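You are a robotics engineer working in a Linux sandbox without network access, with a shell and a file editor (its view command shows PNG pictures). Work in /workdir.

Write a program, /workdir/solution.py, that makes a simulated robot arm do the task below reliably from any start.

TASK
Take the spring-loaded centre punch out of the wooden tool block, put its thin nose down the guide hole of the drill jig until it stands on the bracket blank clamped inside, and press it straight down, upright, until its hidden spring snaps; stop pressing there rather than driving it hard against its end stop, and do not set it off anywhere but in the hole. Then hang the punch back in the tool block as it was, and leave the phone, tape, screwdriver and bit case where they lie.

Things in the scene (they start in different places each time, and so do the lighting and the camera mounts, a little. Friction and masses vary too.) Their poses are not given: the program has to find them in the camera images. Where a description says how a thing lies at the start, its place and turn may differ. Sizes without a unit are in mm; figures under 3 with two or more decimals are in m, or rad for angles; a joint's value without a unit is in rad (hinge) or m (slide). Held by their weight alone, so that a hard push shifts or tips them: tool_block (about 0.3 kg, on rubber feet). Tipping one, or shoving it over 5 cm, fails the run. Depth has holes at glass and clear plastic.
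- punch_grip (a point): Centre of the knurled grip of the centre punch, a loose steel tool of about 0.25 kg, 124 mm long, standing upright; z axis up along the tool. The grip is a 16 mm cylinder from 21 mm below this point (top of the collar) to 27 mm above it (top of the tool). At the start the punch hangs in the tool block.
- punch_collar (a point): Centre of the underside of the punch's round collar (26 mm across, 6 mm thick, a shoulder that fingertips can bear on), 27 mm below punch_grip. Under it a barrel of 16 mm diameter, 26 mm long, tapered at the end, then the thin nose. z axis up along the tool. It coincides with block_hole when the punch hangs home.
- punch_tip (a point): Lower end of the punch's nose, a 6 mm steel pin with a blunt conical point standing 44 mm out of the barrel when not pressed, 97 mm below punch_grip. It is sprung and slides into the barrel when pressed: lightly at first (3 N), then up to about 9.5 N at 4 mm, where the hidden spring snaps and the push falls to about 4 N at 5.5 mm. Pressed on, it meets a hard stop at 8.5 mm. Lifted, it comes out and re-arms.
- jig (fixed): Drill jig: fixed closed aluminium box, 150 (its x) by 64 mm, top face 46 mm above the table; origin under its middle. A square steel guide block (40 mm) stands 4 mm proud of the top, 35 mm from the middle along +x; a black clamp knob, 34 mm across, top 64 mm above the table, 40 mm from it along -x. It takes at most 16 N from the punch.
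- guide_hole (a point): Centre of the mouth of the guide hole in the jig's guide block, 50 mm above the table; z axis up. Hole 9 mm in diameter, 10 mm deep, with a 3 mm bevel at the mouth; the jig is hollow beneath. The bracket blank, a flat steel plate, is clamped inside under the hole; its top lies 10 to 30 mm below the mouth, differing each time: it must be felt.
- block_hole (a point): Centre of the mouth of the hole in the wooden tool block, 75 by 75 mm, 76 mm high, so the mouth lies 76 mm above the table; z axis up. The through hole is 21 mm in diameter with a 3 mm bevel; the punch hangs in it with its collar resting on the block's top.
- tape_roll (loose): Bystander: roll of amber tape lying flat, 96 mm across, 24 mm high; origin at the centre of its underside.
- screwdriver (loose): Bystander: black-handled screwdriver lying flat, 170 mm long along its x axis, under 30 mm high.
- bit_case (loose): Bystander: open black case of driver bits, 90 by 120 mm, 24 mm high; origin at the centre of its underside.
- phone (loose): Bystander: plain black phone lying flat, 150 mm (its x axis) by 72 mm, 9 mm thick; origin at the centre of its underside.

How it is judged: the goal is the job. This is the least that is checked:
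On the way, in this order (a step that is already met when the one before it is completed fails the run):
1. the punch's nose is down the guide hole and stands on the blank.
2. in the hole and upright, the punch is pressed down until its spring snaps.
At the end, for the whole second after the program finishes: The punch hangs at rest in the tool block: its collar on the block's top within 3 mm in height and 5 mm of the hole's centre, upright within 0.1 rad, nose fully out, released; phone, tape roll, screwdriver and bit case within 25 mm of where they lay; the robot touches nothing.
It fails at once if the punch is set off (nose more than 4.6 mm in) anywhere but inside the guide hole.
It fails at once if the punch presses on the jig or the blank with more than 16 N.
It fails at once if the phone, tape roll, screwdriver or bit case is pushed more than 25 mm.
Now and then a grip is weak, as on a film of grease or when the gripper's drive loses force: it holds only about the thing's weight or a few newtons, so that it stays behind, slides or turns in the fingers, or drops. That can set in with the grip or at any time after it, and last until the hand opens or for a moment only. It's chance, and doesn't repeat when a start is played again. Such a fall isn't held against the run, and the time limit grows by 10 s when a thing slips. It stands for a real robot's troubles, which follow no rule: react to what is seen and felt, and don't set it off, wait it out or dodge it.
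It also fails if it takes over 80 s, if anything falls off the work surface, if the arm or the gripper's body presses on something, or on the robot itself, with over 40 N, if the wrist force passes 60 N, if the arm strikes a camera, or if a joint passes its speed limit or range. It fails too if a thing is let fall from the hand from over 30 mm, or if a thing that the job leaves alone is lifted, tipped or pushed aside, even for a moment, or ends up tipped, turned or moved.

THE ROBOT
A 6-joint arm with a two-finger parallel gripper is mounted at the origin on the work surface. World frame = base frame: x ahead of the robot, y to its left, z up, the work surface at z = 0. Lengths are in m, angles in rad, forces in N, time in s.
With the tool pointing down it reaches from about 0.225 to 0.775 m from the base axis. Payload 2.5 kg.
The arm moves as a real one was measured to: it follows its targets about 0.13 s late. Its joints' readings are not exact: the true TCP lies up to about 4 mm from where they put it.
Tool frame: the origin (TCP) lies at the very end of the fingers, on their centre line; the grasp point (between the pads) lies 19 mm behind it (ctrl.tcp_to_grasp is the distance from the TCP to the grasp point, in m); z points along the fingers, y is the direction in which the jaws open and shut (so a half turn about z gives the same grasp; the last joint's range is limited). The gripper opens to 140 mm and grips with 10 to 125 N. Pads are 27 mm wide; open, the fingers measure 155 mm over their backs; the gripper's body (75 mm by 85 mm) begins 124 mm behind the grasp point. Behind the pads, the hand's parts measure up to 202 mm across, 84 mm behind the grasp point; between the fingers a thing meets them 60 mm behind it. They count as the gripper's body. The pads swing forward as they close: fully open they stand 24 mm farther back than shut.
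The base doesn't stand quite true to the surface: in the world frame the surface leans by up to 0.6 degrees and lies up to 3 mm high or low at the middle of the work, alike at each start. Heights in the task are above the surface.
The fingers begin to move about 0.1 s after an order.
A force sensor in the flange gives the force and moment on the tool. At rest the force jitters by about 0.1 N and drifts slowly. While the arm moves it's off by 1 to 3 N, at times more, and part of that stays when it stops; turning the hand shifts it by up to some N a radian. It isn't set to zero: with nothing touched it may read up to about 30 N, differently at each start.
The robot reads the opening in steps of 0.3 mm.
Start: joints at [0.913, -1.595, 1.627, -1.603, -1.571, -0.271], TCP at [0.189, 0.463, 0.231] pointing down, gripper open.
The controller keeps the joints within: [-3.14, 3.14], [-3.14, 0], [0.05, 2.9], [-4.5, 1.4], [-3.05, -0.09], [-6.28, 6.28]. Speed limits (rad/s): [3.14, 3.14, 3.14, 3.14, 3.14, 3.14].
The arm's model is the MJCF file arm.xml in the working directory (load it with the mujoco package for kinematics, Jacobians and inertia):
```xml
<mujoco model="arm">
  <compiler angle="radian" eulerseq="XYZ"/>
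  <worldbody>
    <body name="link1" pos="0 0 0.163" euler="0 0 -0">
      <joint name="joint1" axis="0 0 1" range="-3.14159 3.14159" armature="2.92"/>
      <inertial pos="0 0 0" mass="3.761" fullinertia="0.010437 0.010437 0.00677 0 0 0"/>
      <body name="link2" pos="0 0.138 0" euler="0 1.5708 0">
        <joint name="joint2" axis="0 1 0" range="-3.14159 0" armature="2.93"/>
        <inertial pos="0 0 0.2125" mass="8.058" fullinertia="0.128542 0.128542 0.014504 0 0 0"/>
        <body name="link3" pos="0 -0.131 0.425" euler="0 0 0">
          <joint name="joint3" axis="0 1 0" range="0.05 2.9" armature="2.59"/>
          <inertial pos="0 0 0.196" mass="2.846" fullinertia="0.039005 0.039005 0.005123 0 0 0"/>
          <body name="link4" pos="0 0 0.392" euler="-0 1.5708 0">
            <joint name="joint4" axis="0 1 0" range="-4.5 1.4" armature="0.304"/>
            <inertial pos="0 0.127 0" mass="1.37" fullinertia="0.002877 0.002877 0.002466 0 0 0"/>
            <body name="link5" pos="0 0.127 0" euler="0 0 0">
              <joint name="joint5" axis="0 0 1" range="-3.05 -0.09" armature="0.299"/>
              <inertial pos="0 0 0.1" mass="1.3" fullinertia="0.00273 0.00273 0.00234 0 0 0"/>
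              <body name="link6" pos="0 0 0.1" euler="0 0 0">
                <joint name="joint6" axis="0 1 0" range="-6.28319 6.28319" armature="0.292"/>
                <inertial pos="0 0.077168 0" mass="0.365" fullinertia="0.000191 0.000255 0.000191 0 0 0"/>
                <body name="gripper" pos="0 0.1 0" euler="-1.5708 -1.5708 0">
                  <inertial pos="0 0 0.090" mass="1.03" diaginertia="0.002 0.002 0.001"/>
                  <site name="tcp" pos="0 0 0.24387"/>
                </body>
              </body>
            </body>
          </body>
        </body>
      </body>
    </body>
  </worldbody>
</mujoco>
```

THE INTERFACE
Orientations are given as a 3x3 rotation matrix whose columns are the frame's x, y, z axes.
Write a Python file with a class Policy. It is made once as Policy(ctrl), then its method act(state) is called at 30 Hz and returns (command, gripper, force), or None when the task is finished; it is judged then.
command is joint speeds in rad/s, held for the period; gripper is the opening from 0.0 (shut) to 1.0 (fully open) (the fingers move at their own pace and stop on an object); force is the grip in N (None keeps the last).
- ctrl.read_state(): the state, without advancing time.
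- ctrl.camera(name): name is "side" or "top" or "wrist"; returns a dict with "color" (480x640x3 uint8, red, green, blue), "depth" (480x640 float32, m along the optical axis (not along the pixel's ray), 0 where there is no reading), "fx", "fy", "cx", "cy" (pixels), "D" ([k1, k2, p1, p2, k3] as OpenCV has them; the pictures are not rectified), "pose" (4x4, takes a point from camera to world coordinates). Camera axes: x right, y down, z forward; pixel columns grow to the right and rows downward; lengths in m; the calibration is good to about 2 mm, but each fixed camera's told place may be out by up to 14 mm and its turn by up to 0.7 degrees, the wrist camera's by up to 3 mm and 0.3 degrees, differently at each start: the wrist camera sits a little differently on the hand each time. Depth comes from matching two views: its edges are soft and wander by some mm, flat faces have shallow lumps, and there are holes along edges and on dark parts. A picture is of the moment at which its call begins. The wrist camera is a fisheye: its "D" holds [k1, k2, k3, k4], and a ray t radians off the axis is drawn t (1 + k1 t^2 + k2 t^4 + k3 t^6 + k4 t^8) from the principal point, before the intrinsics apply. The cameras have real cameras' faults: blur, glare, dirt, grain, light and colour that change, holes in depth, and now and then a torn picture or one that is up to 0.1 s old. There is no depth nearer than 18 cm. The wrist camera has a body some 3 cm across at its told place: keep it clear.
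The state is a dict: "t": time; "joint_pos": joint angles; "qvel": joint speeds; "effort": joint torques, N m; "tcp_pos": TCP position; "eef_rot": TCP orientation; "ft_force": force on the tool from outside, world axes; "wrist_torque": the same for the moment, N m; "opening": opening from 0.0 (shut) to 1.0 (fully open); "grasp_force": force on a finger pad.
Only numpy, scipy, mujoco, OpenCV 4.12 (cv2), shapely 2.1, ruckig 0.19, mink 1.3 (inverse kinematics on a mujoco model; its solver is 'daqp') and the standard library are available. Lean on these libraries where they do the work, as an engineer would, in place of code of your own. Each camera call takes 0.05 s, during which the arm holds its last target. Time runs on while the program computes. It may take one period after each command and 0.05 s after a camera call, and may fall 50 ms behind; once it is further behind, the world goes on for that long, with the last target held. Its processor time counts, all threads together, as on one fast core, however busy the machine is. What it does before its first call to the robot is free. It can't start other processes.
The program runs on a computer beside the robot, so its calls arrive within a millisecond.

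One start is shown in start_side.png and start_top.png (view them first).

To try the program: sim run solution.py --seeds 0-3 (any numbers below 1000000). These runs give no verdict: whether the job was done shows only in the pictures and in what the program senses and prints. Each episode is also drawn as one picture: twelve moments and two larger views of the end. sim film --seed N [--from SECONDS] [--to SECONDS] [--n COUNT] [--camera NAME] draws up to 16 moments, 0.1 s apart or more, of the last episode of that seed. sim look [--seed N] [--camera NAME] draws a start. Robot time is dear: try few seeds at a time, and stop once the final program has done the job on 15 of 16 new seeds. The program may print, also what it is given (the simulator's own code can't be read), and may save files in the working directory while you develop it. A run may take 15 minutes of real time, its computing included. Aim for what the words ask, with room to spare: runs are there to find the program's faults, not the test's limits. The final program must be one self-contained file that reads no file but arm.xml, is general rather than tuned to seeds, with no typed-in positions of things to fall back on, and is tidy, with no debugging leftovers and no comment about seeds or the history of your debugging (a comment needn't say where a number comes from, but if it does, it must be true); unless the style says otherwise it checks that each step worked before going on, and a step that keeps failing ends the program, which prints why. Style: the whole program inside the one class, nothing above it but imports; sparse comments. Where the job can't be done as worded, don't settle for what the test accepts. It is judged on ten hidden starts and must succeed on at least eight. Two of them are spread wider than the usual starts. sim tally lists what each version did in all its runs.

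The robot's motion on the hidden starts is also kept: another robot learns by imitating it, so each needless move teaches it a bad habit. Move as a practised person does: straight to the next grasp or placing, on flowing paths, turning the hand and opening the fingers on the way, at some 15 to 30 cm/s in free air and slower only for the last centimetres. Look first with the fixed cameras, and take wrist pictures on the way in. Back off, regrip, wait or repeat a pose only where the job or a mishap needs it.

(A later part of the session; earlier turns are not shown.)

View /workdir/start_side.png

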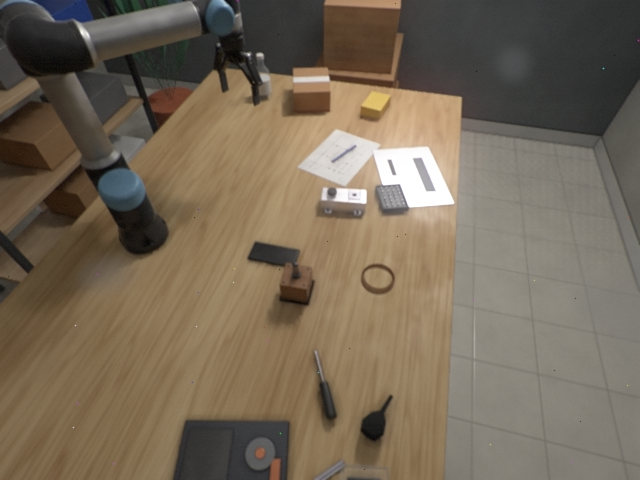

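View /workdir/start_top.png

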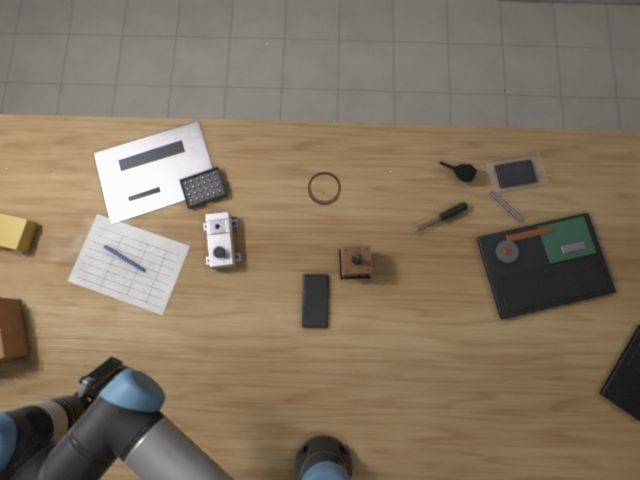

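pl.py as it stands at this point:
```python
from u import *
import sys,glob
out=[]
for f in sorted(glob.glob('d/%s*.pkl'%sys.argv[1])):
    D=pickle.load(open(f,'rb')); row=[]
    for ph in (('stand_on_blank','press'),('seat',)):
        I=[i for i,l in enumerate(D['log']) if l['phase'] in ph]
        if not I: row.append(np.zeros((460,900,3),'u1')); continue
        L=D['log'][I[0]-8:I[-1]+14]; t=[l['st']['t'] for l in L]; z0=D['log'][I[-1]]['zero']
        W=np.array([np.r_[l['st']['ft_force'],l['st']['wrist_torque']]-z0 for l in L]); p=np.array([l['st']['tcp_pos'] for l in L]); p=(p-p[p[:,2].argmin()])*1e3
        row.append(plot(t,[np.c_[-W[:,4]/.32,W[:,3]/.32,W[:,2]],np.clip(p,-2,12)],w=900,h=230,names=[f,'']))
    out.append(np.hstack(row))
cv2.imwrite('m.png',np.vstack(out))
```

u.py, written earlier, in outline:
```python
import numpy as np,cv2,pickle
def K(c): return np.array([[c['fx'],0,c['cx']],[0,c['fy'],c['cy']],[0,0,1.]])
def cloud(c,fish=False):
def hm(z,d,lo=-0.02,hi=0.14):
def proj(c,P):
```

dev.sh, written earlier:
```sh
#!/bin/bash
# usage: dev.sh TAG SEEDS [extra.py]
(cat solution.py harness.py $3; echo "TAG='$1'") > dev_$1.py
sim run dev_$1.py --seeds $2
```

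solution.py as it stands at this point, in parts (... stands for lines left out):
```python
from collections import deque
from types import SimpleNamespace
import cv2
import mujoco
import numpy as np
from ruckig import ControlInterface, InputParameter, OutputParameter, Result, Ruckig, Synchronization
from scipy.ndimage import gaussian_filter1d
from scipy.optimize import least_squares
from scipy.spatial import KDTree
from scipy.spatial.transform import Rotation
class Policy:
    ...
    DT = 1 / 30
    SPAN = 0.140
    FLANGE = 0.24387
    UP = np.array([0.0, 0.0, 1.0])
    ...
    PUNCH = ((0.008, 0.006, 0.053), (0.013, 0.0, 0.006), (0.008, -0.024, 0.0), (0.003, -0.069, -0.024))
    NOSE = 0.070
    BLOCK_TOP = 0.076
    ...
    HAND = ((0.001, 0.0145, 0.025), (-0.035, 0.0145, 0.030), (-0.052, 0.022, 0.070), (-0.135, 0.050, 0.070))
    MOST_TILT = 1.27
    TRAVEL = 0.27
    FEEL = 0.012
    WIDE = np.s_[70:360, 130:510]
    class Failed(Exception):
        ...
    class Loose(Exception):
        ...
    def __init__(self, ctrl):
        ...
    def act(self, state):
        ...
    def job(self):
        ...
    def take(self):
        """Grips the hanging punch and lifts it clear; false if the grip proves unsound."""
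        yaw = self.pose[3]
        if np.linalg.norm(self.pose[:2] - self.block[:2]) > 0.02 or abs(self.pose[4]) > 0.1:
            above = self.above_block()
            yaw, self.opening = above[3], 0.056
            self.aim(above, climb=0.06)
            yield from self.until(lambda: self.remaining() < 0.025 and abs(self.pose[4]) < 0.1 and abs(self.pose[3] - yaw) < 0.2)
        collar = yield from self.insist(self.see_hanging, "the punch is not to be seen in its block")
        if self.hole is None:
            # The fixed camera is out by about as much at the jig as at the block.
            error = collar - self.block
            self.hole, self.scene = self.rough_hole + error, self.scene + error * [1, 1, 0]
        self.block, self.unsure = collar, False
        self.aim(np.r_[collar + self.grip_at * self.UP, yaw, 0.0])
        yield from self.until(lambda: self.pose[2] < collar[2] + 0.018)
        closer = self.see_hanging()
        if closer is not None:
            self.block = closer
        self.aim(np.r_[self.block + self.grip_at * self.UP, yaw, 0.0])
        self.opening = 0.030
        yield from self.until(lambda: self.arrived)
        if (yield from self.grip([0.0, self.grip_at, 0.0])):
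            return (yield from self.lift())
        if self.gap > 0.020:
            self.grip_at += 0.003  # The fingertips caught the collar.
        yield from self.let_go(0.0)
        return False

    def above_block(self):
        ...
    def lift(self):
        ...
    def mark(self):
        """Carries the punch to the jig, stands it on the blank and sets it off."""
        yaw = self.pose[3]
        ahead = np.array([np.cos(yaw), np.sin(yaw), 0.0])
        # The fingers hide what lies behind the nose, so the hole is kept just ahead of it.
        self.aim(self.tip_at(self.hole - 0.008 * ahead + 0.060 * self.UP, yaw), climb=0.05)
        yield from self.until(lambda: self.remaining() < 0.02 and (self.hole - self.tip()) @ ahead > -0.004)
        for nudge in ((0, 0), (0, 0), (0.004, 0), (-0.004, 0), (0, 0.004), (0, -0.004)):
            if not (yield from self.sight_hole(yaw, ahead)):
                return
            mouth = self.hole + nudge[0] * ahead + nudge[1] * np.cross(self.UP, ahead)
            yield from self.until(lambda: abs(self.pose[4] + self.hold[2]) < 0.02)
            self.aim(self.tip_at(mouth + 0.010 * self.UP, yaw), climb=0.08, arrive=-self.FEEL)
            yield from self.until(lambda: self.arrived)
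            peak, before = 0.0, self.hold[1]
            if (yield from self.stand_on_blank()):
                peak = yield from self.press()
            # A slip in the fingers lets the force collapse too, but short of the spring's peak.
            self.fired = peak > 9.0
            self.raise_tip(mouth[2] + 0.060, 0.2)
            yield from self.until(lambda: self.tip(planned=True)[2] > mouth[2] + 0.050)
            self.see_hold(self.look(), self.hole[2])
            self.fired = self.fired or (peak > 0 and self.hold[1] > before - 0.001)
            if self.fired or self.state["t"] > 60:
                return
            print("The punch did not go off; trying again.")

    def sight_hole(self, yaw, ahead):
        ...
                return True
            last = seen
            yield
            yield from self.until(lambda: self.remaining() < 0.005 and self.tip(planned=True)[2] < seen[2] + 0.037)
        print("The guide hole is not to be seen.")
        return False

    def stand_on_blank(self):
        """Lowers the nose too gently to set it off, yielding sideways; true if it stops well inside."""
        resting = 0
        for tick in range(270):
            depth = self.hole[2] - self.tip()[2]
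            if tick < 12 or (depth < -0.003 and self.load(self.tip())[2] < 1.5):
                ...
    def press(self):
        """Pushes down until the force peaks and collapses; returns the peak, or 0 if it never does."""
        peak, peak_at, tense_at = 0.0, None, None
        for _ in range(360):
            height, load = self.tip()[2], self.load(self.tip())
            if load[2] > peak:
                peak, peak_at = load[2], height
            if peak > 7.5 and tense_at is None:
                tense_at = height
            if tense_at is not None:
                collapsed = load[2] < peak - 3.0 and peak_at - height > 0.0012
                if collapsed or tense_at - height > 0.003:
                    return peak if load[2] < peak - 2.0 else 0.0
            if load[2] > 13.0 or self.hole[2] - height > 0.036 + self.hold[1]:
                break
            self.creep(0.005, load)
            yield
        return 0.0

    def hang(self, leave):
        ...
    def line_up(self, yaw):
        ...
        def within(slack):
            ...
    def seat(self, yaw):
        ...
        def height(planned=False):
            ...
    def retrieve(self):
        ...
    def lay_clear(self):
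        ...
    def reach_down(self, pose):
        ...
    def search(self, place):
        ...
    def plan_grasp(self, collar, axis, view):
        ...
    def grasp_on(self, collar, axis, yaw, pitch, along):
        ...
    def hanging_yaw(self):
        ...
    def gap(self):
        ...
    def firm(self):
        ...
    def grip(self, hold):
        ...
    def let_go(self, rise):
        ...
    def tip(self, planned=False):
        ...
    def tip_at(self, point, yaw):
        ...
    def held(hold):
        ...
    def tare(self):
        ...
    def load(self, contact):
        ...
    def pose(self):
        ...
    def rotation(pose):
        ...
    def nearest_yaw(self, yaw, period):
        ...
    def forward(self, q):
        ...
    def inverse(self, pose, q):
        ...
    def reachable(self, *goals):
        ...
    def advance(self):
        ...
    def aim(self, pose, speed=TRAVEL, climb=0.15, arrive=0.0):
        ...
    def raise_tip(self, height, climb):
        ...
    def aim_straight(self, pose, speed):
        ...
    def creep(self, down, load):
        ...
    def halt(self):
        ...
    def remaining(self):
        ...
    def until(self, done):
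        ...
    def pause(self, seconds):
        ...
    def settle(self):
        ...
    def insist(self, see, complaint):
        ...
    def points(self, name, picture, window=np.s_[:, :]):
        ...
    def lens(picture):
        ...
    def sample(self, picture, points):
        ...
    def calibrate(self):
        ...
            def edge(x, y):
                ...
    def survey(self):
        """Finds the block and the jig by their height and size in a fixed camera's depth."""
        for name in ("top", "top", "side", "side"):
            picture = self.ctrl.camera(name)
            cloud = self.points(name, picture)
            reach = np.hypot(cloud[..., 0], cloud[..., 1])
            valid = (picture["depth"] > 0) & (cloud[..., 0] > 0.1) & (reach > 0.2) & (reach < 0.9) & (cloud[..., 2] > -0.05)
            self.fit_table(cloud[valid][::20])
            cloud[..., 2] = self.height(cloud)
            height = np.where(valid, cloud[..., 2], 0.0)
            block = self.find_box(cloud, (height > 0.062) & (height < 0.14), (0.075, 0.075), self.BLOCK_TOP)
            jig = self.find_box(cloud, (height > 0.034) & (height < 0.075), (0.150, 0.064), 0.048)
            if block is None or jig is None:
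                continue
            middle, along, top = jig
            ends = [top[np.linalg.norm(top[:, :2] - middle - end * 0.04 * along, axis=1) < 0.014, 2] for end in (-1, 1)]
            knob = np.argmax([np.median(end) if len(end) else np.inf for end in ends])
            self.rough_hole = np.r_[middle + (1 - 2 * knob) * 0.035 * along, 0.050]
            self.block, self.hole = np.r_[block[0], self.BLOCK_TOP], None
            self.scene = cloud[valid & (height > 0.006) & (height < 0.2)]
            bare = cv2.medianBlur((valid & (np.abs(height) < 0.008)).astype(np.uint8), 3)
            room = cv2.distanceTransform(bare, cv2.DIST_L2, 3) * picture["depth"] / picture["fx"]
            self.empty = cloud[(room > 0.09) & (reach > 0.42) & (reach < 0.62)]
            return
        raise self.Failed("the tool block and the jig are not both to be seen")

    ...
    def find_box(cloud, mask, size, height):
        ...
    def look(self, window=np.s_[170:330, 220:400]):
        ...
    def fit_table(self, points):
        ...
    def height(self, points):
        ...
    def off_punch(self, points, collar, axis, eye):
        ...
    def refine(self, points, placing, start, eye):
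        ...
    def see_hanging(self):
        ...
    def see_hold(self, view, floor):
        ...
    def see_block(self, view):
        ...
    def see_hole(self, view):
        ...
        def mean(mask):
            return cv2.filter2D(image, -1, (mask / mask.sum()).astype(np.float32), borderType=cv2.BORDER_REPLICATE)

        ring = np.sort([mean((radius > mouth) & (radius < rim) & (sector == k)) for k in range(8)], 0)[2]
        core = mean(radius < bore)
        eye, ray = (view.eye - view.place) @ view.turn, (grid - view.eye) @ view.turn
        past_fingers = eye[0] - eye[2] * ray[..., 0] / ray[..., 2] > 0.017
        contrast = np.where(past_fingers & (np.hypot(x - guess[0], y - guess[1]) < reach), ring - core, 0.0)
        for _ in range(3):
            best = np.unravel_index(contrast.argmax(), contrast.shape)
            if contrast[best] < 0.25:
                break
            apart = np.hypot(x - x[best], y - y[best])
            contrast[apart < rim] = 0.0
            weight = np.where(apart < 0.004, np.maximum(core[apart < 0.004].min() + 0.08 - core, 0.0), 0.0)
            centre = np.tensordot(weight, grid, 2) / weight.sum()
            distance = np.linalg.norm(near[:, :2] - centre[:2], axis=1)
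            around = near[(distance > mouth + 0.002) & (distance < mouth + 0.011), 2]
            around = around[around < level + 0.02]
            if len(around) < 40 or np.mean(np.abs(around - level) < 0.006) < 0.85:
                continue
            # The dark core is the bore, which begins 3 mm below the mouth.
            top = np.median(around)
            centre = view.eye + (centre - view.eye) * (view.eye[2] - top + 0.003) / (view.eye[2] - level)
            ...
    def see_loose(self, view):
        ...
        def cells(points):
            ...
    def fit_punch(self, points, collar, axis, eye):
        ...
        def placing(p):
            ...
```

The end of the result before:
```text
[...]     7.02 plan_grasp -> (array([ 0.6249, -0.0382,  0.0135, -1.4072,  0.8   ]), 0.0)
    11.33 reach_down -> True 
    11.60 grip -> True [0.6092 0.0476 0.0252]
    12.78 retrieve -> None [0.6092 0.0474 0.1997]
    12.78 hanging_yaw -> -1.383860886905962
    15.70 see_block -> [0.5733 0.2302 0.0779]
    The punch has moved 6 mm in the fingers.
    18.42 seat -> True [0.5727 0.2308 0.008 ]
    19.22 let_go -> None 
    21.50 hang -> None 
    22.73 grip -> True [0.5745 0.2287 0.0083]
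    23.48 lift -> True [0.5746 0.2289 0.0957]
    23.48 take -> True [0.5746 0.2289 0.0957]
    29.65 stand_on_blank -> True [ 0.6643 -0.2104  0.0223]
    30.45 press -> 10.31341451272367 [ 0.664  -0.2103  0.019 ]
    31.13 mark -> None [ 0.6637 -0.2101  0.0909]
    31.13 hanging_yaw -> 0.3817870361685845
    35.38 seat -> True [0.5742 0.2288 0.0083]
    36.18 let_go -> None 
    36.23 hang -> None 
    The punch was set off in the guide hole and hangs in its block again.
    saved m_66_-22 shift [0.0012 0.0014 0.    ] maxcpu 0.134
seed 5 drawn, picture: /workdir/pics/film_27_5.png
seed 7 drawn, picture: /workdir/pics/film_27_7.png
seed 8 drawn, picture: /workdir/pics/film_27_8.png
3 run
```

```bash
cd /workdir; ./dev.sh n 10-17 > n.txt; grep -E "^seed.*ran|stopped|peaks|The |Giv|None$|False|press|saved" n.txt | grep -v "see_hanging -> \["; python pl.py n_; cp m.png m1.png; cat > mo.py <<'E'
from u import *
import sys,glob
out=[]
for f in sorted(glob.glob('d/%s*.pkl'%sys.argv[1]))[:int(sys.argv[2])]:
    D=pickle.load(open(f,'rb')); L=D['log']; t=np.array([l['st']['t'] for l in L]); p=np.array([l['st']['tcp_pos'] for l in L]); v=np.gradient(p,t,axis=0)
    out.append(plot(t,[np.c_[np.linalg.norm(v[:,:2],axis=1),v[:,2],p[:,2],np.linalg.norm(v,axis=1)]],h=300,names=[f]))
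cv2.imwrite('m2.png',np.vstack(out))
E
python mo.py n_ 4
```

View /workdir/m1.png

View /workdir/m2.png

```text
seed 10: ran (16.87 s)
  peaks (forces smoothed over 0.04 s; joint_speed as a share of its limit): {'wrist_N': 7.77, 'joint_speed': 0.2}
    9.92 press -> 10.39777108797052 [ 0.5674 -0.2667  0.0265]
    The punch was set off in the guide hole and hangs in its block again.
    saved n_56_-26 shift [ 0.002   0.0028 -0.    ] maxcpu 0.068
seed 11: ran (16.83 s)
  peaks (forces smoothed over 0.04 s; joint_speed as a share of its limit): {'wrist_N': 8.18, 'joint_speed': 0.19}
    10.12 press -> 10.883924179056091 [ 0.446  -0.1118  0.0173]
    The punch was set off in the guide hole and hangs in its block again.
    saved n_42_-11 shift [ 0.0028 -0.0005 -0.    ] maxcpu 0.079
seed 12: ran (20.63 s)
  peaks (forces smoothed over 0.04 s; joint_speed as a share of its limit): {'wrist_N': 8.2, 'joint_speed': 0.23}
    13.28 press -> 10.533602824139257 [0.4612 0.1704 0.0167]
    The punch has moved 5 mm in the fingers.
    The punch was set off in the guide hole and hangs in its block again.
    saved n_46_17 shift [-0.0007  0.0011  0.    ] maxcpu 0.072
seed 13: ran (22.53 s)
  peaks (forces smoothed over 0.04 s; joint_speed as a share of its limit): {'wrist_N': 11.55, 'joint_speed': 0.22}
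    5.32 lift -> False [ 0.5943 -0.2555  0.0939]
    5.32 take -> False [ 0.5943 -0.2555  0.0939]
    15.35 press -> 10.122440700778096 [0.4714 0.1319 0.0244]
    The punch was set off in the guide hole and hangs in its block again.
    saved n_48_14 shift [ 0.0002 -0.001   0.    ] maxcpu 0.091
seed 14: ran (18.23 s)
  peaks (forces smoothed over 0.04 s; joint_speed as a share of its limit): {'wrist_N': 8.38, 'joint_speed': 0.22}
    10.92 press -> 10.688175833871163 [0.6632 0.2677 0.0312]
    The punch was set off in the guide hole and hangs in its block again.
    saved n_65_27 shift [0.0014 0.0002 0.    ] maxcpu 0.056
seed 15: ran (16.43 s)
  peaks (forces smoothed over 0.04 s; joint_speed as a share of its limit): {'wrist_N': 7.72, 'joint_speed': 0.2}
    9.42 press -> 10.135167322614592 [ 0.5332 -0.2411  0.0343]
    The punch was set off in the guide hole and hangs in its block again.
    saved n_53_-23 shift [0.0001 0.0037 0.    ] maxcpu 0.071
seed 16: ran (16.93 s)
  peaks (forces smoothed over 0.04 s; joint_speed as a share of its limit): {'wrist_N': 7.83, 'joint_speed': 0.24}
    10.18 press -> 10.835490983568096 [0.6172 0.1624 0.0304]
    The punch was set off in the guide hole and hangs in its block again.
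    saved n_60_15 shift [0.002 0.001 0.   ] maxcpu 0.095
seed 17: ran (16.7 s)
  peaks (forces smoothed over 0.04 s; joint_speed as a share of its limit): {'wrist_N': 7.7, 'joint_speed': 0.17}
    9.48 press -> 11.07812128306973 [ 0.562  -0.2042  0.0363]
    The punch was set off in the guide hole and hangs in its block again.
    saved n_54_-19 shift [-0.0014  0.0009  0.    ] maxcpu 0.064
```

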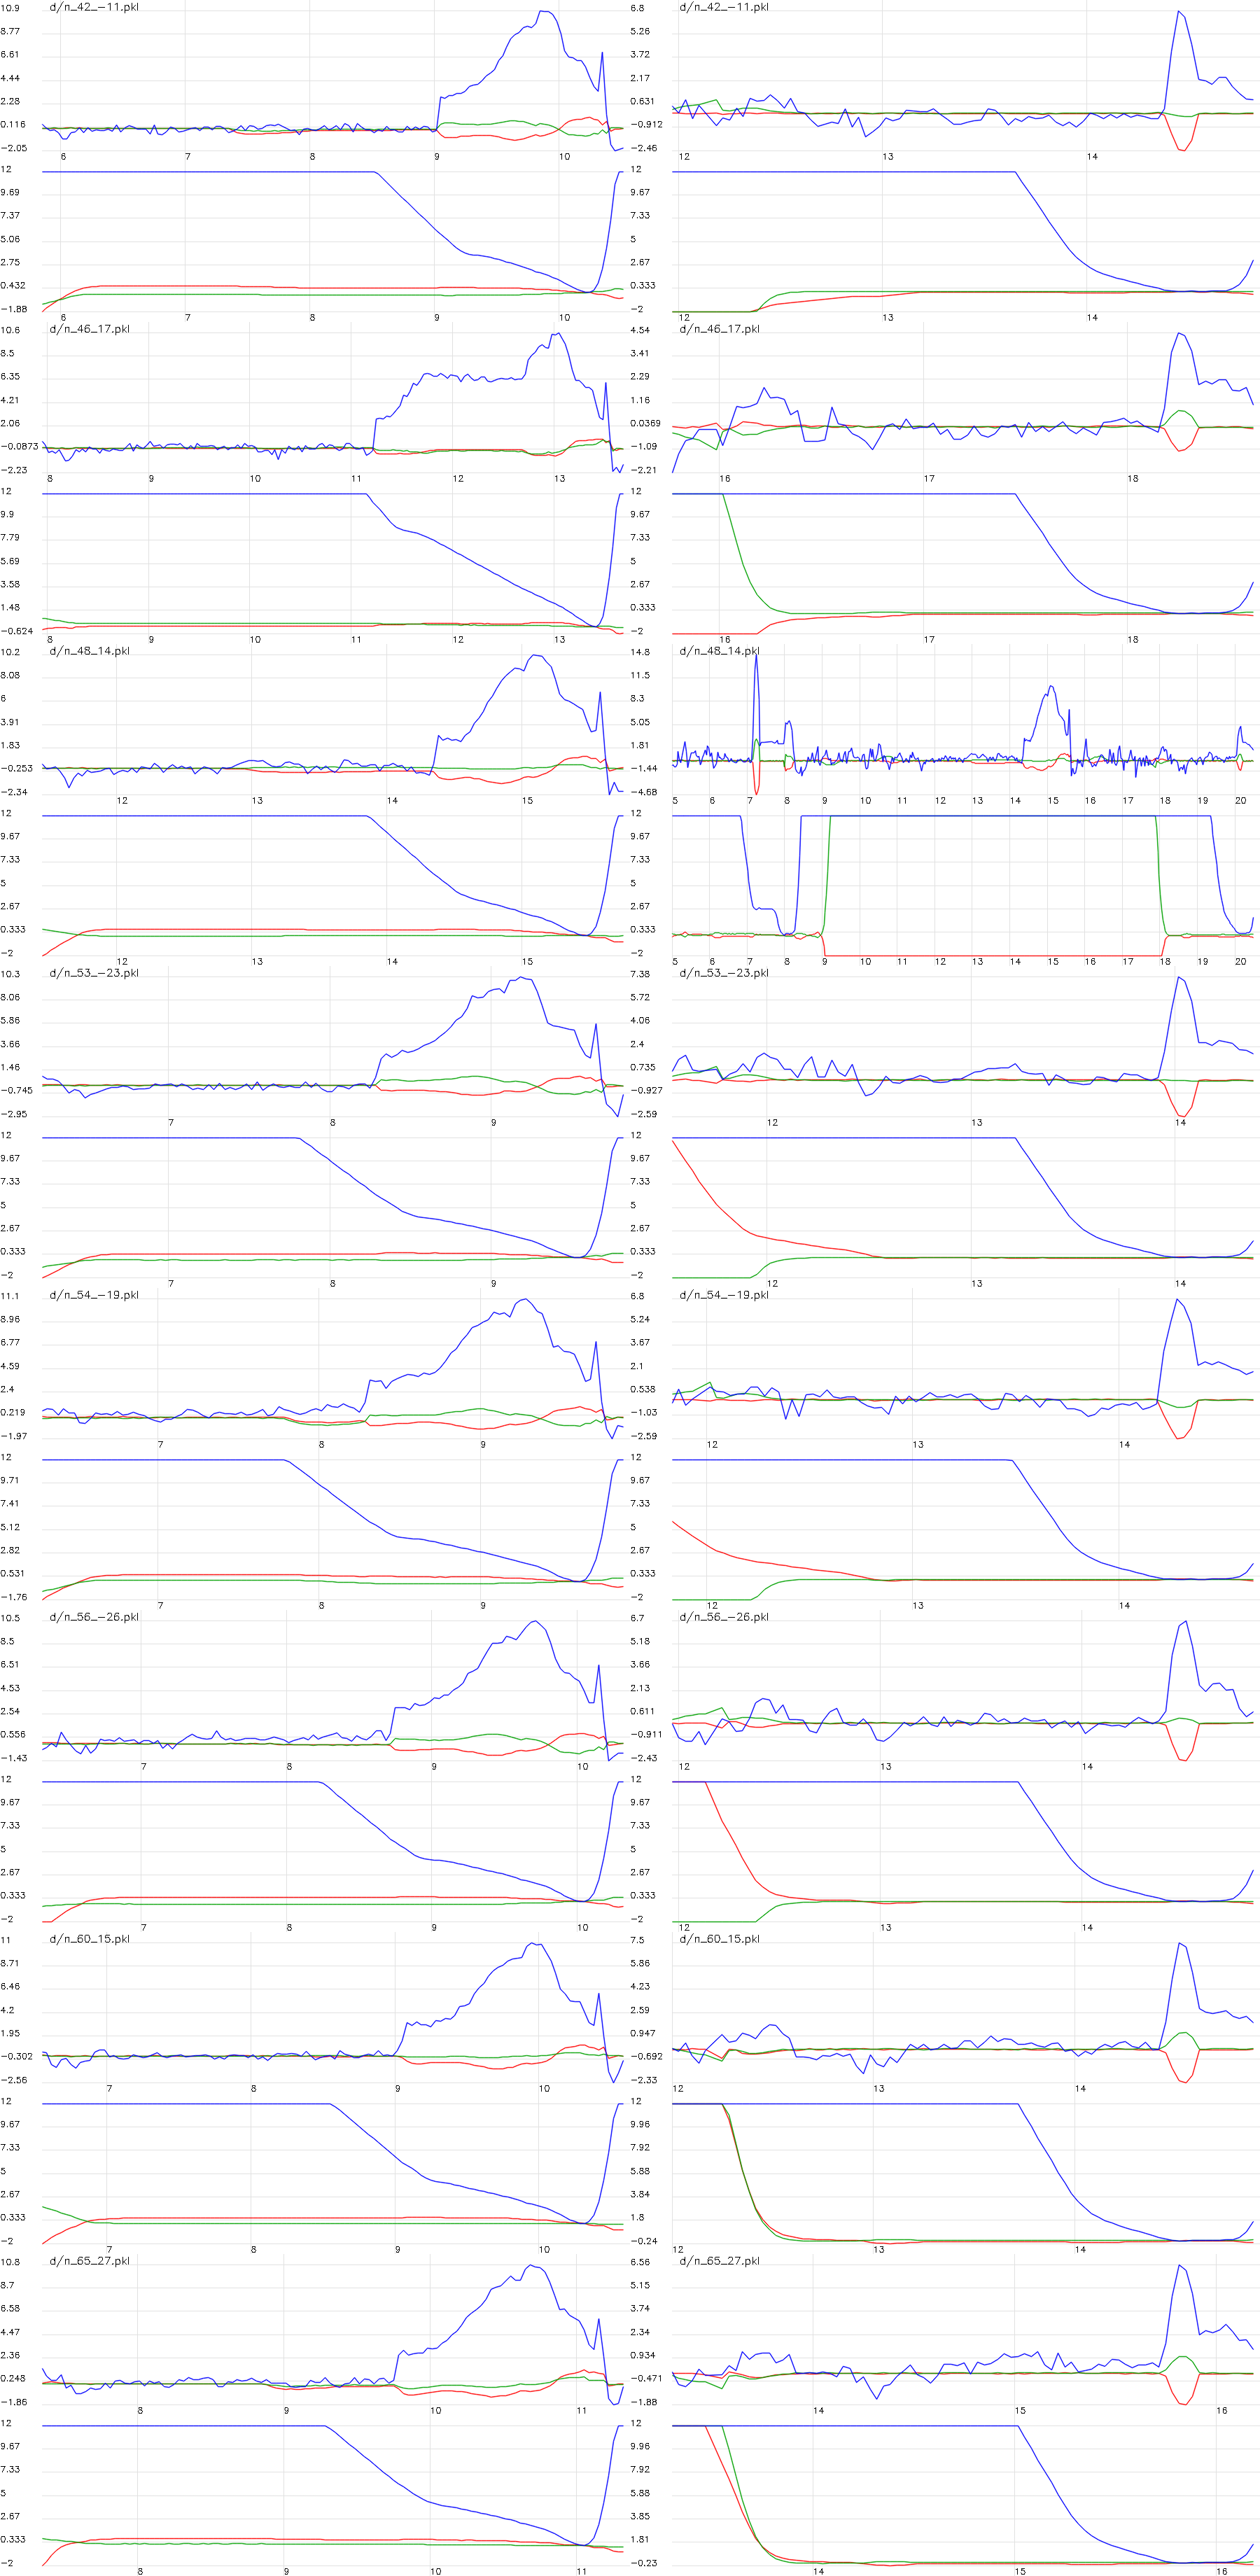

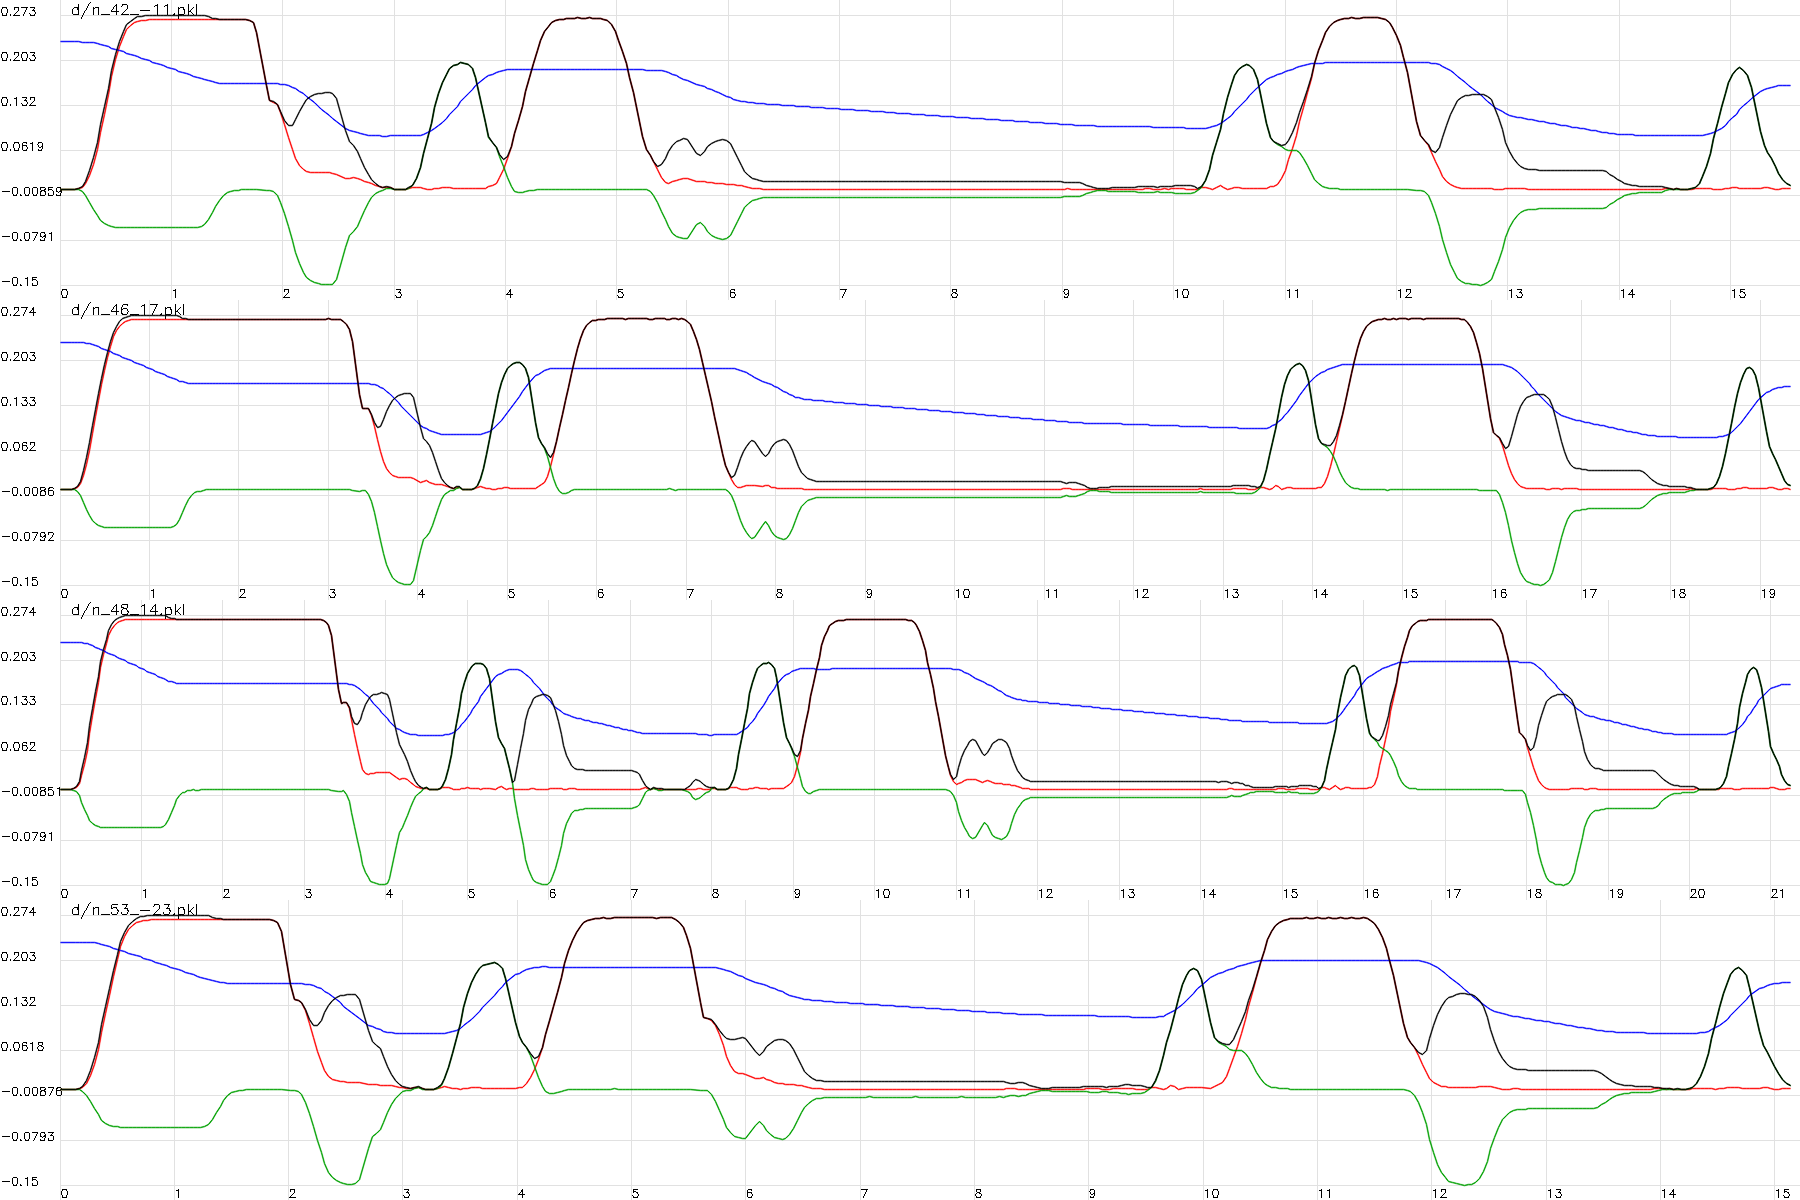

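```bash
cd /workdir; python - <<'E'
s=open('solution.py').read()
def rep(a,b,n=1):
    global s
    assert s.count(a)==n,(a,s.count(a))
    s=s.replace(a,b)
def sub(a,b,new):
    global s
    i=s.index(a); j=s.index(b,i); s=s[:i]+new+s[j:]
sub("        peak, peak_at, tense_at","            if load[2] > 13.0",'''        peak, tense_at = 0.0, self.tip()[2]
        for _ in range(360):
            height, load = self.tip()[2], self.load(self.tip())
            peak = max(peak, load[2])
            if load[2] > peak - 1.5:
                tense_at = height
            collapsed = load[2] < peak - 2.5
            if peak > 7.5 and tense_at - height > (0.0008 if collapsed else 0.0018):
                return peak if collapsed else 0.0
''')
rep("# The dark core is the bore, which begins 3 mm below the mouth.","# The dark core is the bore, whose middle lies some 6 mm below the mouth.")
rep("top + 0.003) /","top + 0.006) /")
rep('''        if closer is not None:
            self.block = closer
''','''        if closer is None or np.linalg.norm(closer - collar) > 0.0035:
            yield from self.settle()
            closer = yield from self.insist(self.see_hanging, "the punch is not to be seen in its block")
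        self.block = closer
''')
rep('''for name in ("top", "top", "side", "side"):''','''for name, lowest in (("top", 0.034), ("top", 0.040), ("side", 0.034), ("side", 0.040)):''')
rep("(height > 0.034)","(height > lowest)")
open('solution.py','w').write(s)
E
cat > t_slide.py <<'E'
def tamper(s,r):
    if not hasattr(s,'k') and s.phase=='mark' and np.linalg.norm(s.state['tcp_pos'][:2]-s.block[:2])>0.02: s.k=0
    if hasattr(s,'k'):
        s.k+=1
        if s.k<=2: return r[0],0.125,r[2]
    return r
E
cat > t_off.py <<'E'
def _sh(s,view):
    r=_Base.see_hole(s,view); s.note('true hole',r)
    n=sum(e[1]=='stand_on_blank' for e in s.ev)
    if r is None: return r
    return r+([0.008,0.006,0] if n==0 else [-0.003,0.0035,0])
Policy.see_hole=_sh
E
./dev.sh s 18-19 t_slide.py | grep -v see_hanging;  ./dev.sh o 20 t_off.py | grep -v "see_hanging\|see_hold"; ./dev.sh j 17 t_jig.py | grep -v see_h; python pl.py o_
```

View /workdir/m.png

```text
seed 18: ran (17.27 s)
  peaks (forces smoothed over 0.04 s; joint_speed as a share of its limit): {'wrist_N': 7.93, 'joint_speed': 0.21}
  printed:
    4.47 grip -> True [ 0.6118 -0.2049  0.0075]
    5.22 see_hold -> [0.    0.009 0.   ]
    5.22 lift -> True [ 0.6119 -0.2051  0.0951]
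    5.22 take -> True [ 0.6119 -0.2051  0.0951]
    The punch has moved 23 mm in the fingers.
    6.67 see_hold -> [ 0.0004  0.0317 -0.0048]
    6.67 see_hole -> [0.7119 0.0912 0.0529]
    6.88 see_hold -> [ 0.0004  0.0317 -0.0048]
    6.88 see_hole -> [0.7119 0.0906 0.0526]
    9.45 stand_on_blank -> True [0.7119 0.0906 0.0382]
    10.35 press -> 10.834811280181114 [0.7119 0.0905 0.0347]
    10.97 see_hold -> [ 0.0004  0.0317 -0.0048]
    10.97 mark -> None [0.7117 0.0905 0.0933]
    10.97 hanging_yaw -> -0.3121755663249157
    12.45 see_hold -> [ 0.0004  0.0317 -0.0048]
    14.82 seat -> True [ 0.6116 -0.2049  0.0071]
    15.62 let_go -> None 
    15.67 hang -> None 
    The punch was set off in the guide hole and hangs in its block again.
    saved s_71_9 shift [0.0022 0.0003 0.    ] maxcpu 0.069
seed 19: ran (18.67 s)
  peaks (forces smoothed over 0.04 s; joint_speed as a share of its limit): {'wrist_N': 7.88, 'joint_speed': 0.2}
  printed:
    4.23 grip -> True [ 0.601  -0.1334  0.0058]
    4.98 see_hold -> [0.    0.009 0.   ]
    4.98 lift -> True [ 0.6011 -0.1335  0.0933]
    4.98 take -> True [ 0.6011 -0.1335  0.0933]
    The punch has moved 23 mm in the fingers.
    6.97 see_hold -> [ 0.0011  0.0314 -0.0214]
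    6.97 see_hole -> [0.5302 0.2843 0.0505]
    7.28 see_hold -> [ 0.0011  0.0314 -0.0214]
    7.28 see_hole -> [0.5297 0.284  0.0504]
    10.45 stand_on_blank -> True [0.5297 0.2839 0.0302]
    11.32 press -> 10.410892490859528 [0.5297 0.2838 0.0265]
    11.97 see_hold -> [ 0.0011  0.0314 -0.0214]
    11.97 mark -> None [0.5296 0.2837 0.0918]
    11.97 hanging_yaw -> -0.19321409152649915
    13.88 see_hold -> [ 0.0011  0.0314 -0.0214]
    16.22 seat -> True [ 0.6008 -0.1334  0.0055]
    17.02 let_go -> None 
    17.07 hang -> None 
    The punch was set off in the guide hole and hangs in its block again.
    saved s_53_29 shift [0.0008 0.0022 0.    ] maxcpu 0.076
seed 18 drawn, picture: /workdir/pics/film_37_18.png
seed 19 drawn, picture: /workdir/pics/film_37_19.png
2 run
seed 20: ran (29.38 s)
  peaks (forces smoothed over 0.04 s; joint_speed as a share of its limit): {'wrist_N': 8.15, 'joint_speed': 0.22}
  printed:
    4.23 grip -> True [ 0.5532 -0.1454  0.0062]
    The punch has slipped out of the fingers.
    5.62 retrieve -> None 
    6.95 grip -> True [ 0.5527 -0.1453  0.0061]
    7.70 lift -> True [ 0.5529 -0.1454  0.0936]
    7.70 take -> True [ 0.5529 -0.1454  0.0936]
    9.45 true hole [0.4795 0.2011 0.0504]
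    The punch has moved 3 mm in the fingers.
    9.93 true hole [0.4794 0.2008 0.0503]
    12.53 stand_on_blank -> False [0.4872 0.2067 0.0482]
    The punch did not go off; trying again.
    13.13 true hole [0.4795 0.2009 0.05  ]
    13.65 true hole [0.4795 0.2012 0.0501]
    16.35 stand_on_blank -> False [0.4763 0.2046 0.0485]
    The punch did not go off; trying again.
    16.95 true hole [0.4799 0.2005 0.0501]
    17.47 true hole [0.4799 0.2005 0.0502]
    21.43 stand_on_blank -> True [0.4807 0.201  0.0195]
    22.23 press -> 10.431496351862837 [0.4803 0.2009 0.0162]
    22.95 mark -> None [0.4801 0.2008 0.094 ]
    22.95 hanging_yaw -> -0.27557777138390627
    26.93 seat -> True [ 0.5526 -0.1452  0.0058]
    27.73 let_go -> None 
    27.78 hang -> None 
    The punch was set off in the guide hole and hangs in its block again.
    saved o_47_18 shift [0.0006 0.0008 0.    ] maxcpu 0.119
seed 20 drawn, picture: /workdir/pics/film_38_20.png
1 run
seed 17: ran (28.65 s)
  peaks (forces smoothed over 0.04 s; joint_speed as a share of its limit): {'wrist_N': 7.7, 'joint_speed': 0.52}
  printed:
    3.00 grip -> True [0.5353 0.215  0.0098]
    3.75 lift -> True [0.5355 0.2151 0.0973]
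    3.75 take -> True [0.5355 0.2151 0.0973]
    8.52 stand_on_blank -> True [ 0.5612 -0.2046  0.04  ]
    9.52 press -> 11.092683417913385 [ 0.5609 -0.2044  0.0361]
    The punch has moved 45 mm in the fingers.
    10.13 mark -> None [ 0.5622 -0.2039  0.0497]
    10.13 hanging_yaw -> 0.40922138138886427
    The punch has slipped out of the fingers.
    12.08 see_loose -> (array([ 0.5406, -0.3356,  0.014 ]), array([-0.137 , -0.9851, -0.1044]))
    12.43 see_loose -> (array([ 0.5407, -0.3347,  0.0139]), array([-0.1331, -0.9853, -0.1075]))
    12.43 search -> (array([ 0.5407, -0.3347,  0.0139]), array([-0.1331, -0.9853, -0.1075])) 
    12.43 plan_grasp -> (array([ 0.5382, -0.3533,  0.0138, -1.7051,  0.8   ]), 0.0)
    16.72 reach_down -> True 
    16.98 grip -> True [ 0.5497 -0.2677  0.0226]
    The punch has moved 6 mm in the fingers.
    18.17 retrieve -> None [ 0.5497 -0.2686  0.2036]
    18.17 hanging_yaw -> -1.6879798545352334
    21.12 see_block -> [0.5352 0.215  0.0796]
    23.87 seat -> True [0.5351 0.2174 0.0084]
    24.67 let_go -> None 
    27.22 hang -> None 
    The punch was set off in the guide hole and hangs in its block again.
    saved j_54_-19 shift [-0.0014  0.0009  0.    ] maxcpu 0.113
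seed 17 drawn, picture: /workdir/pics/film_39_17.png
1 run
```

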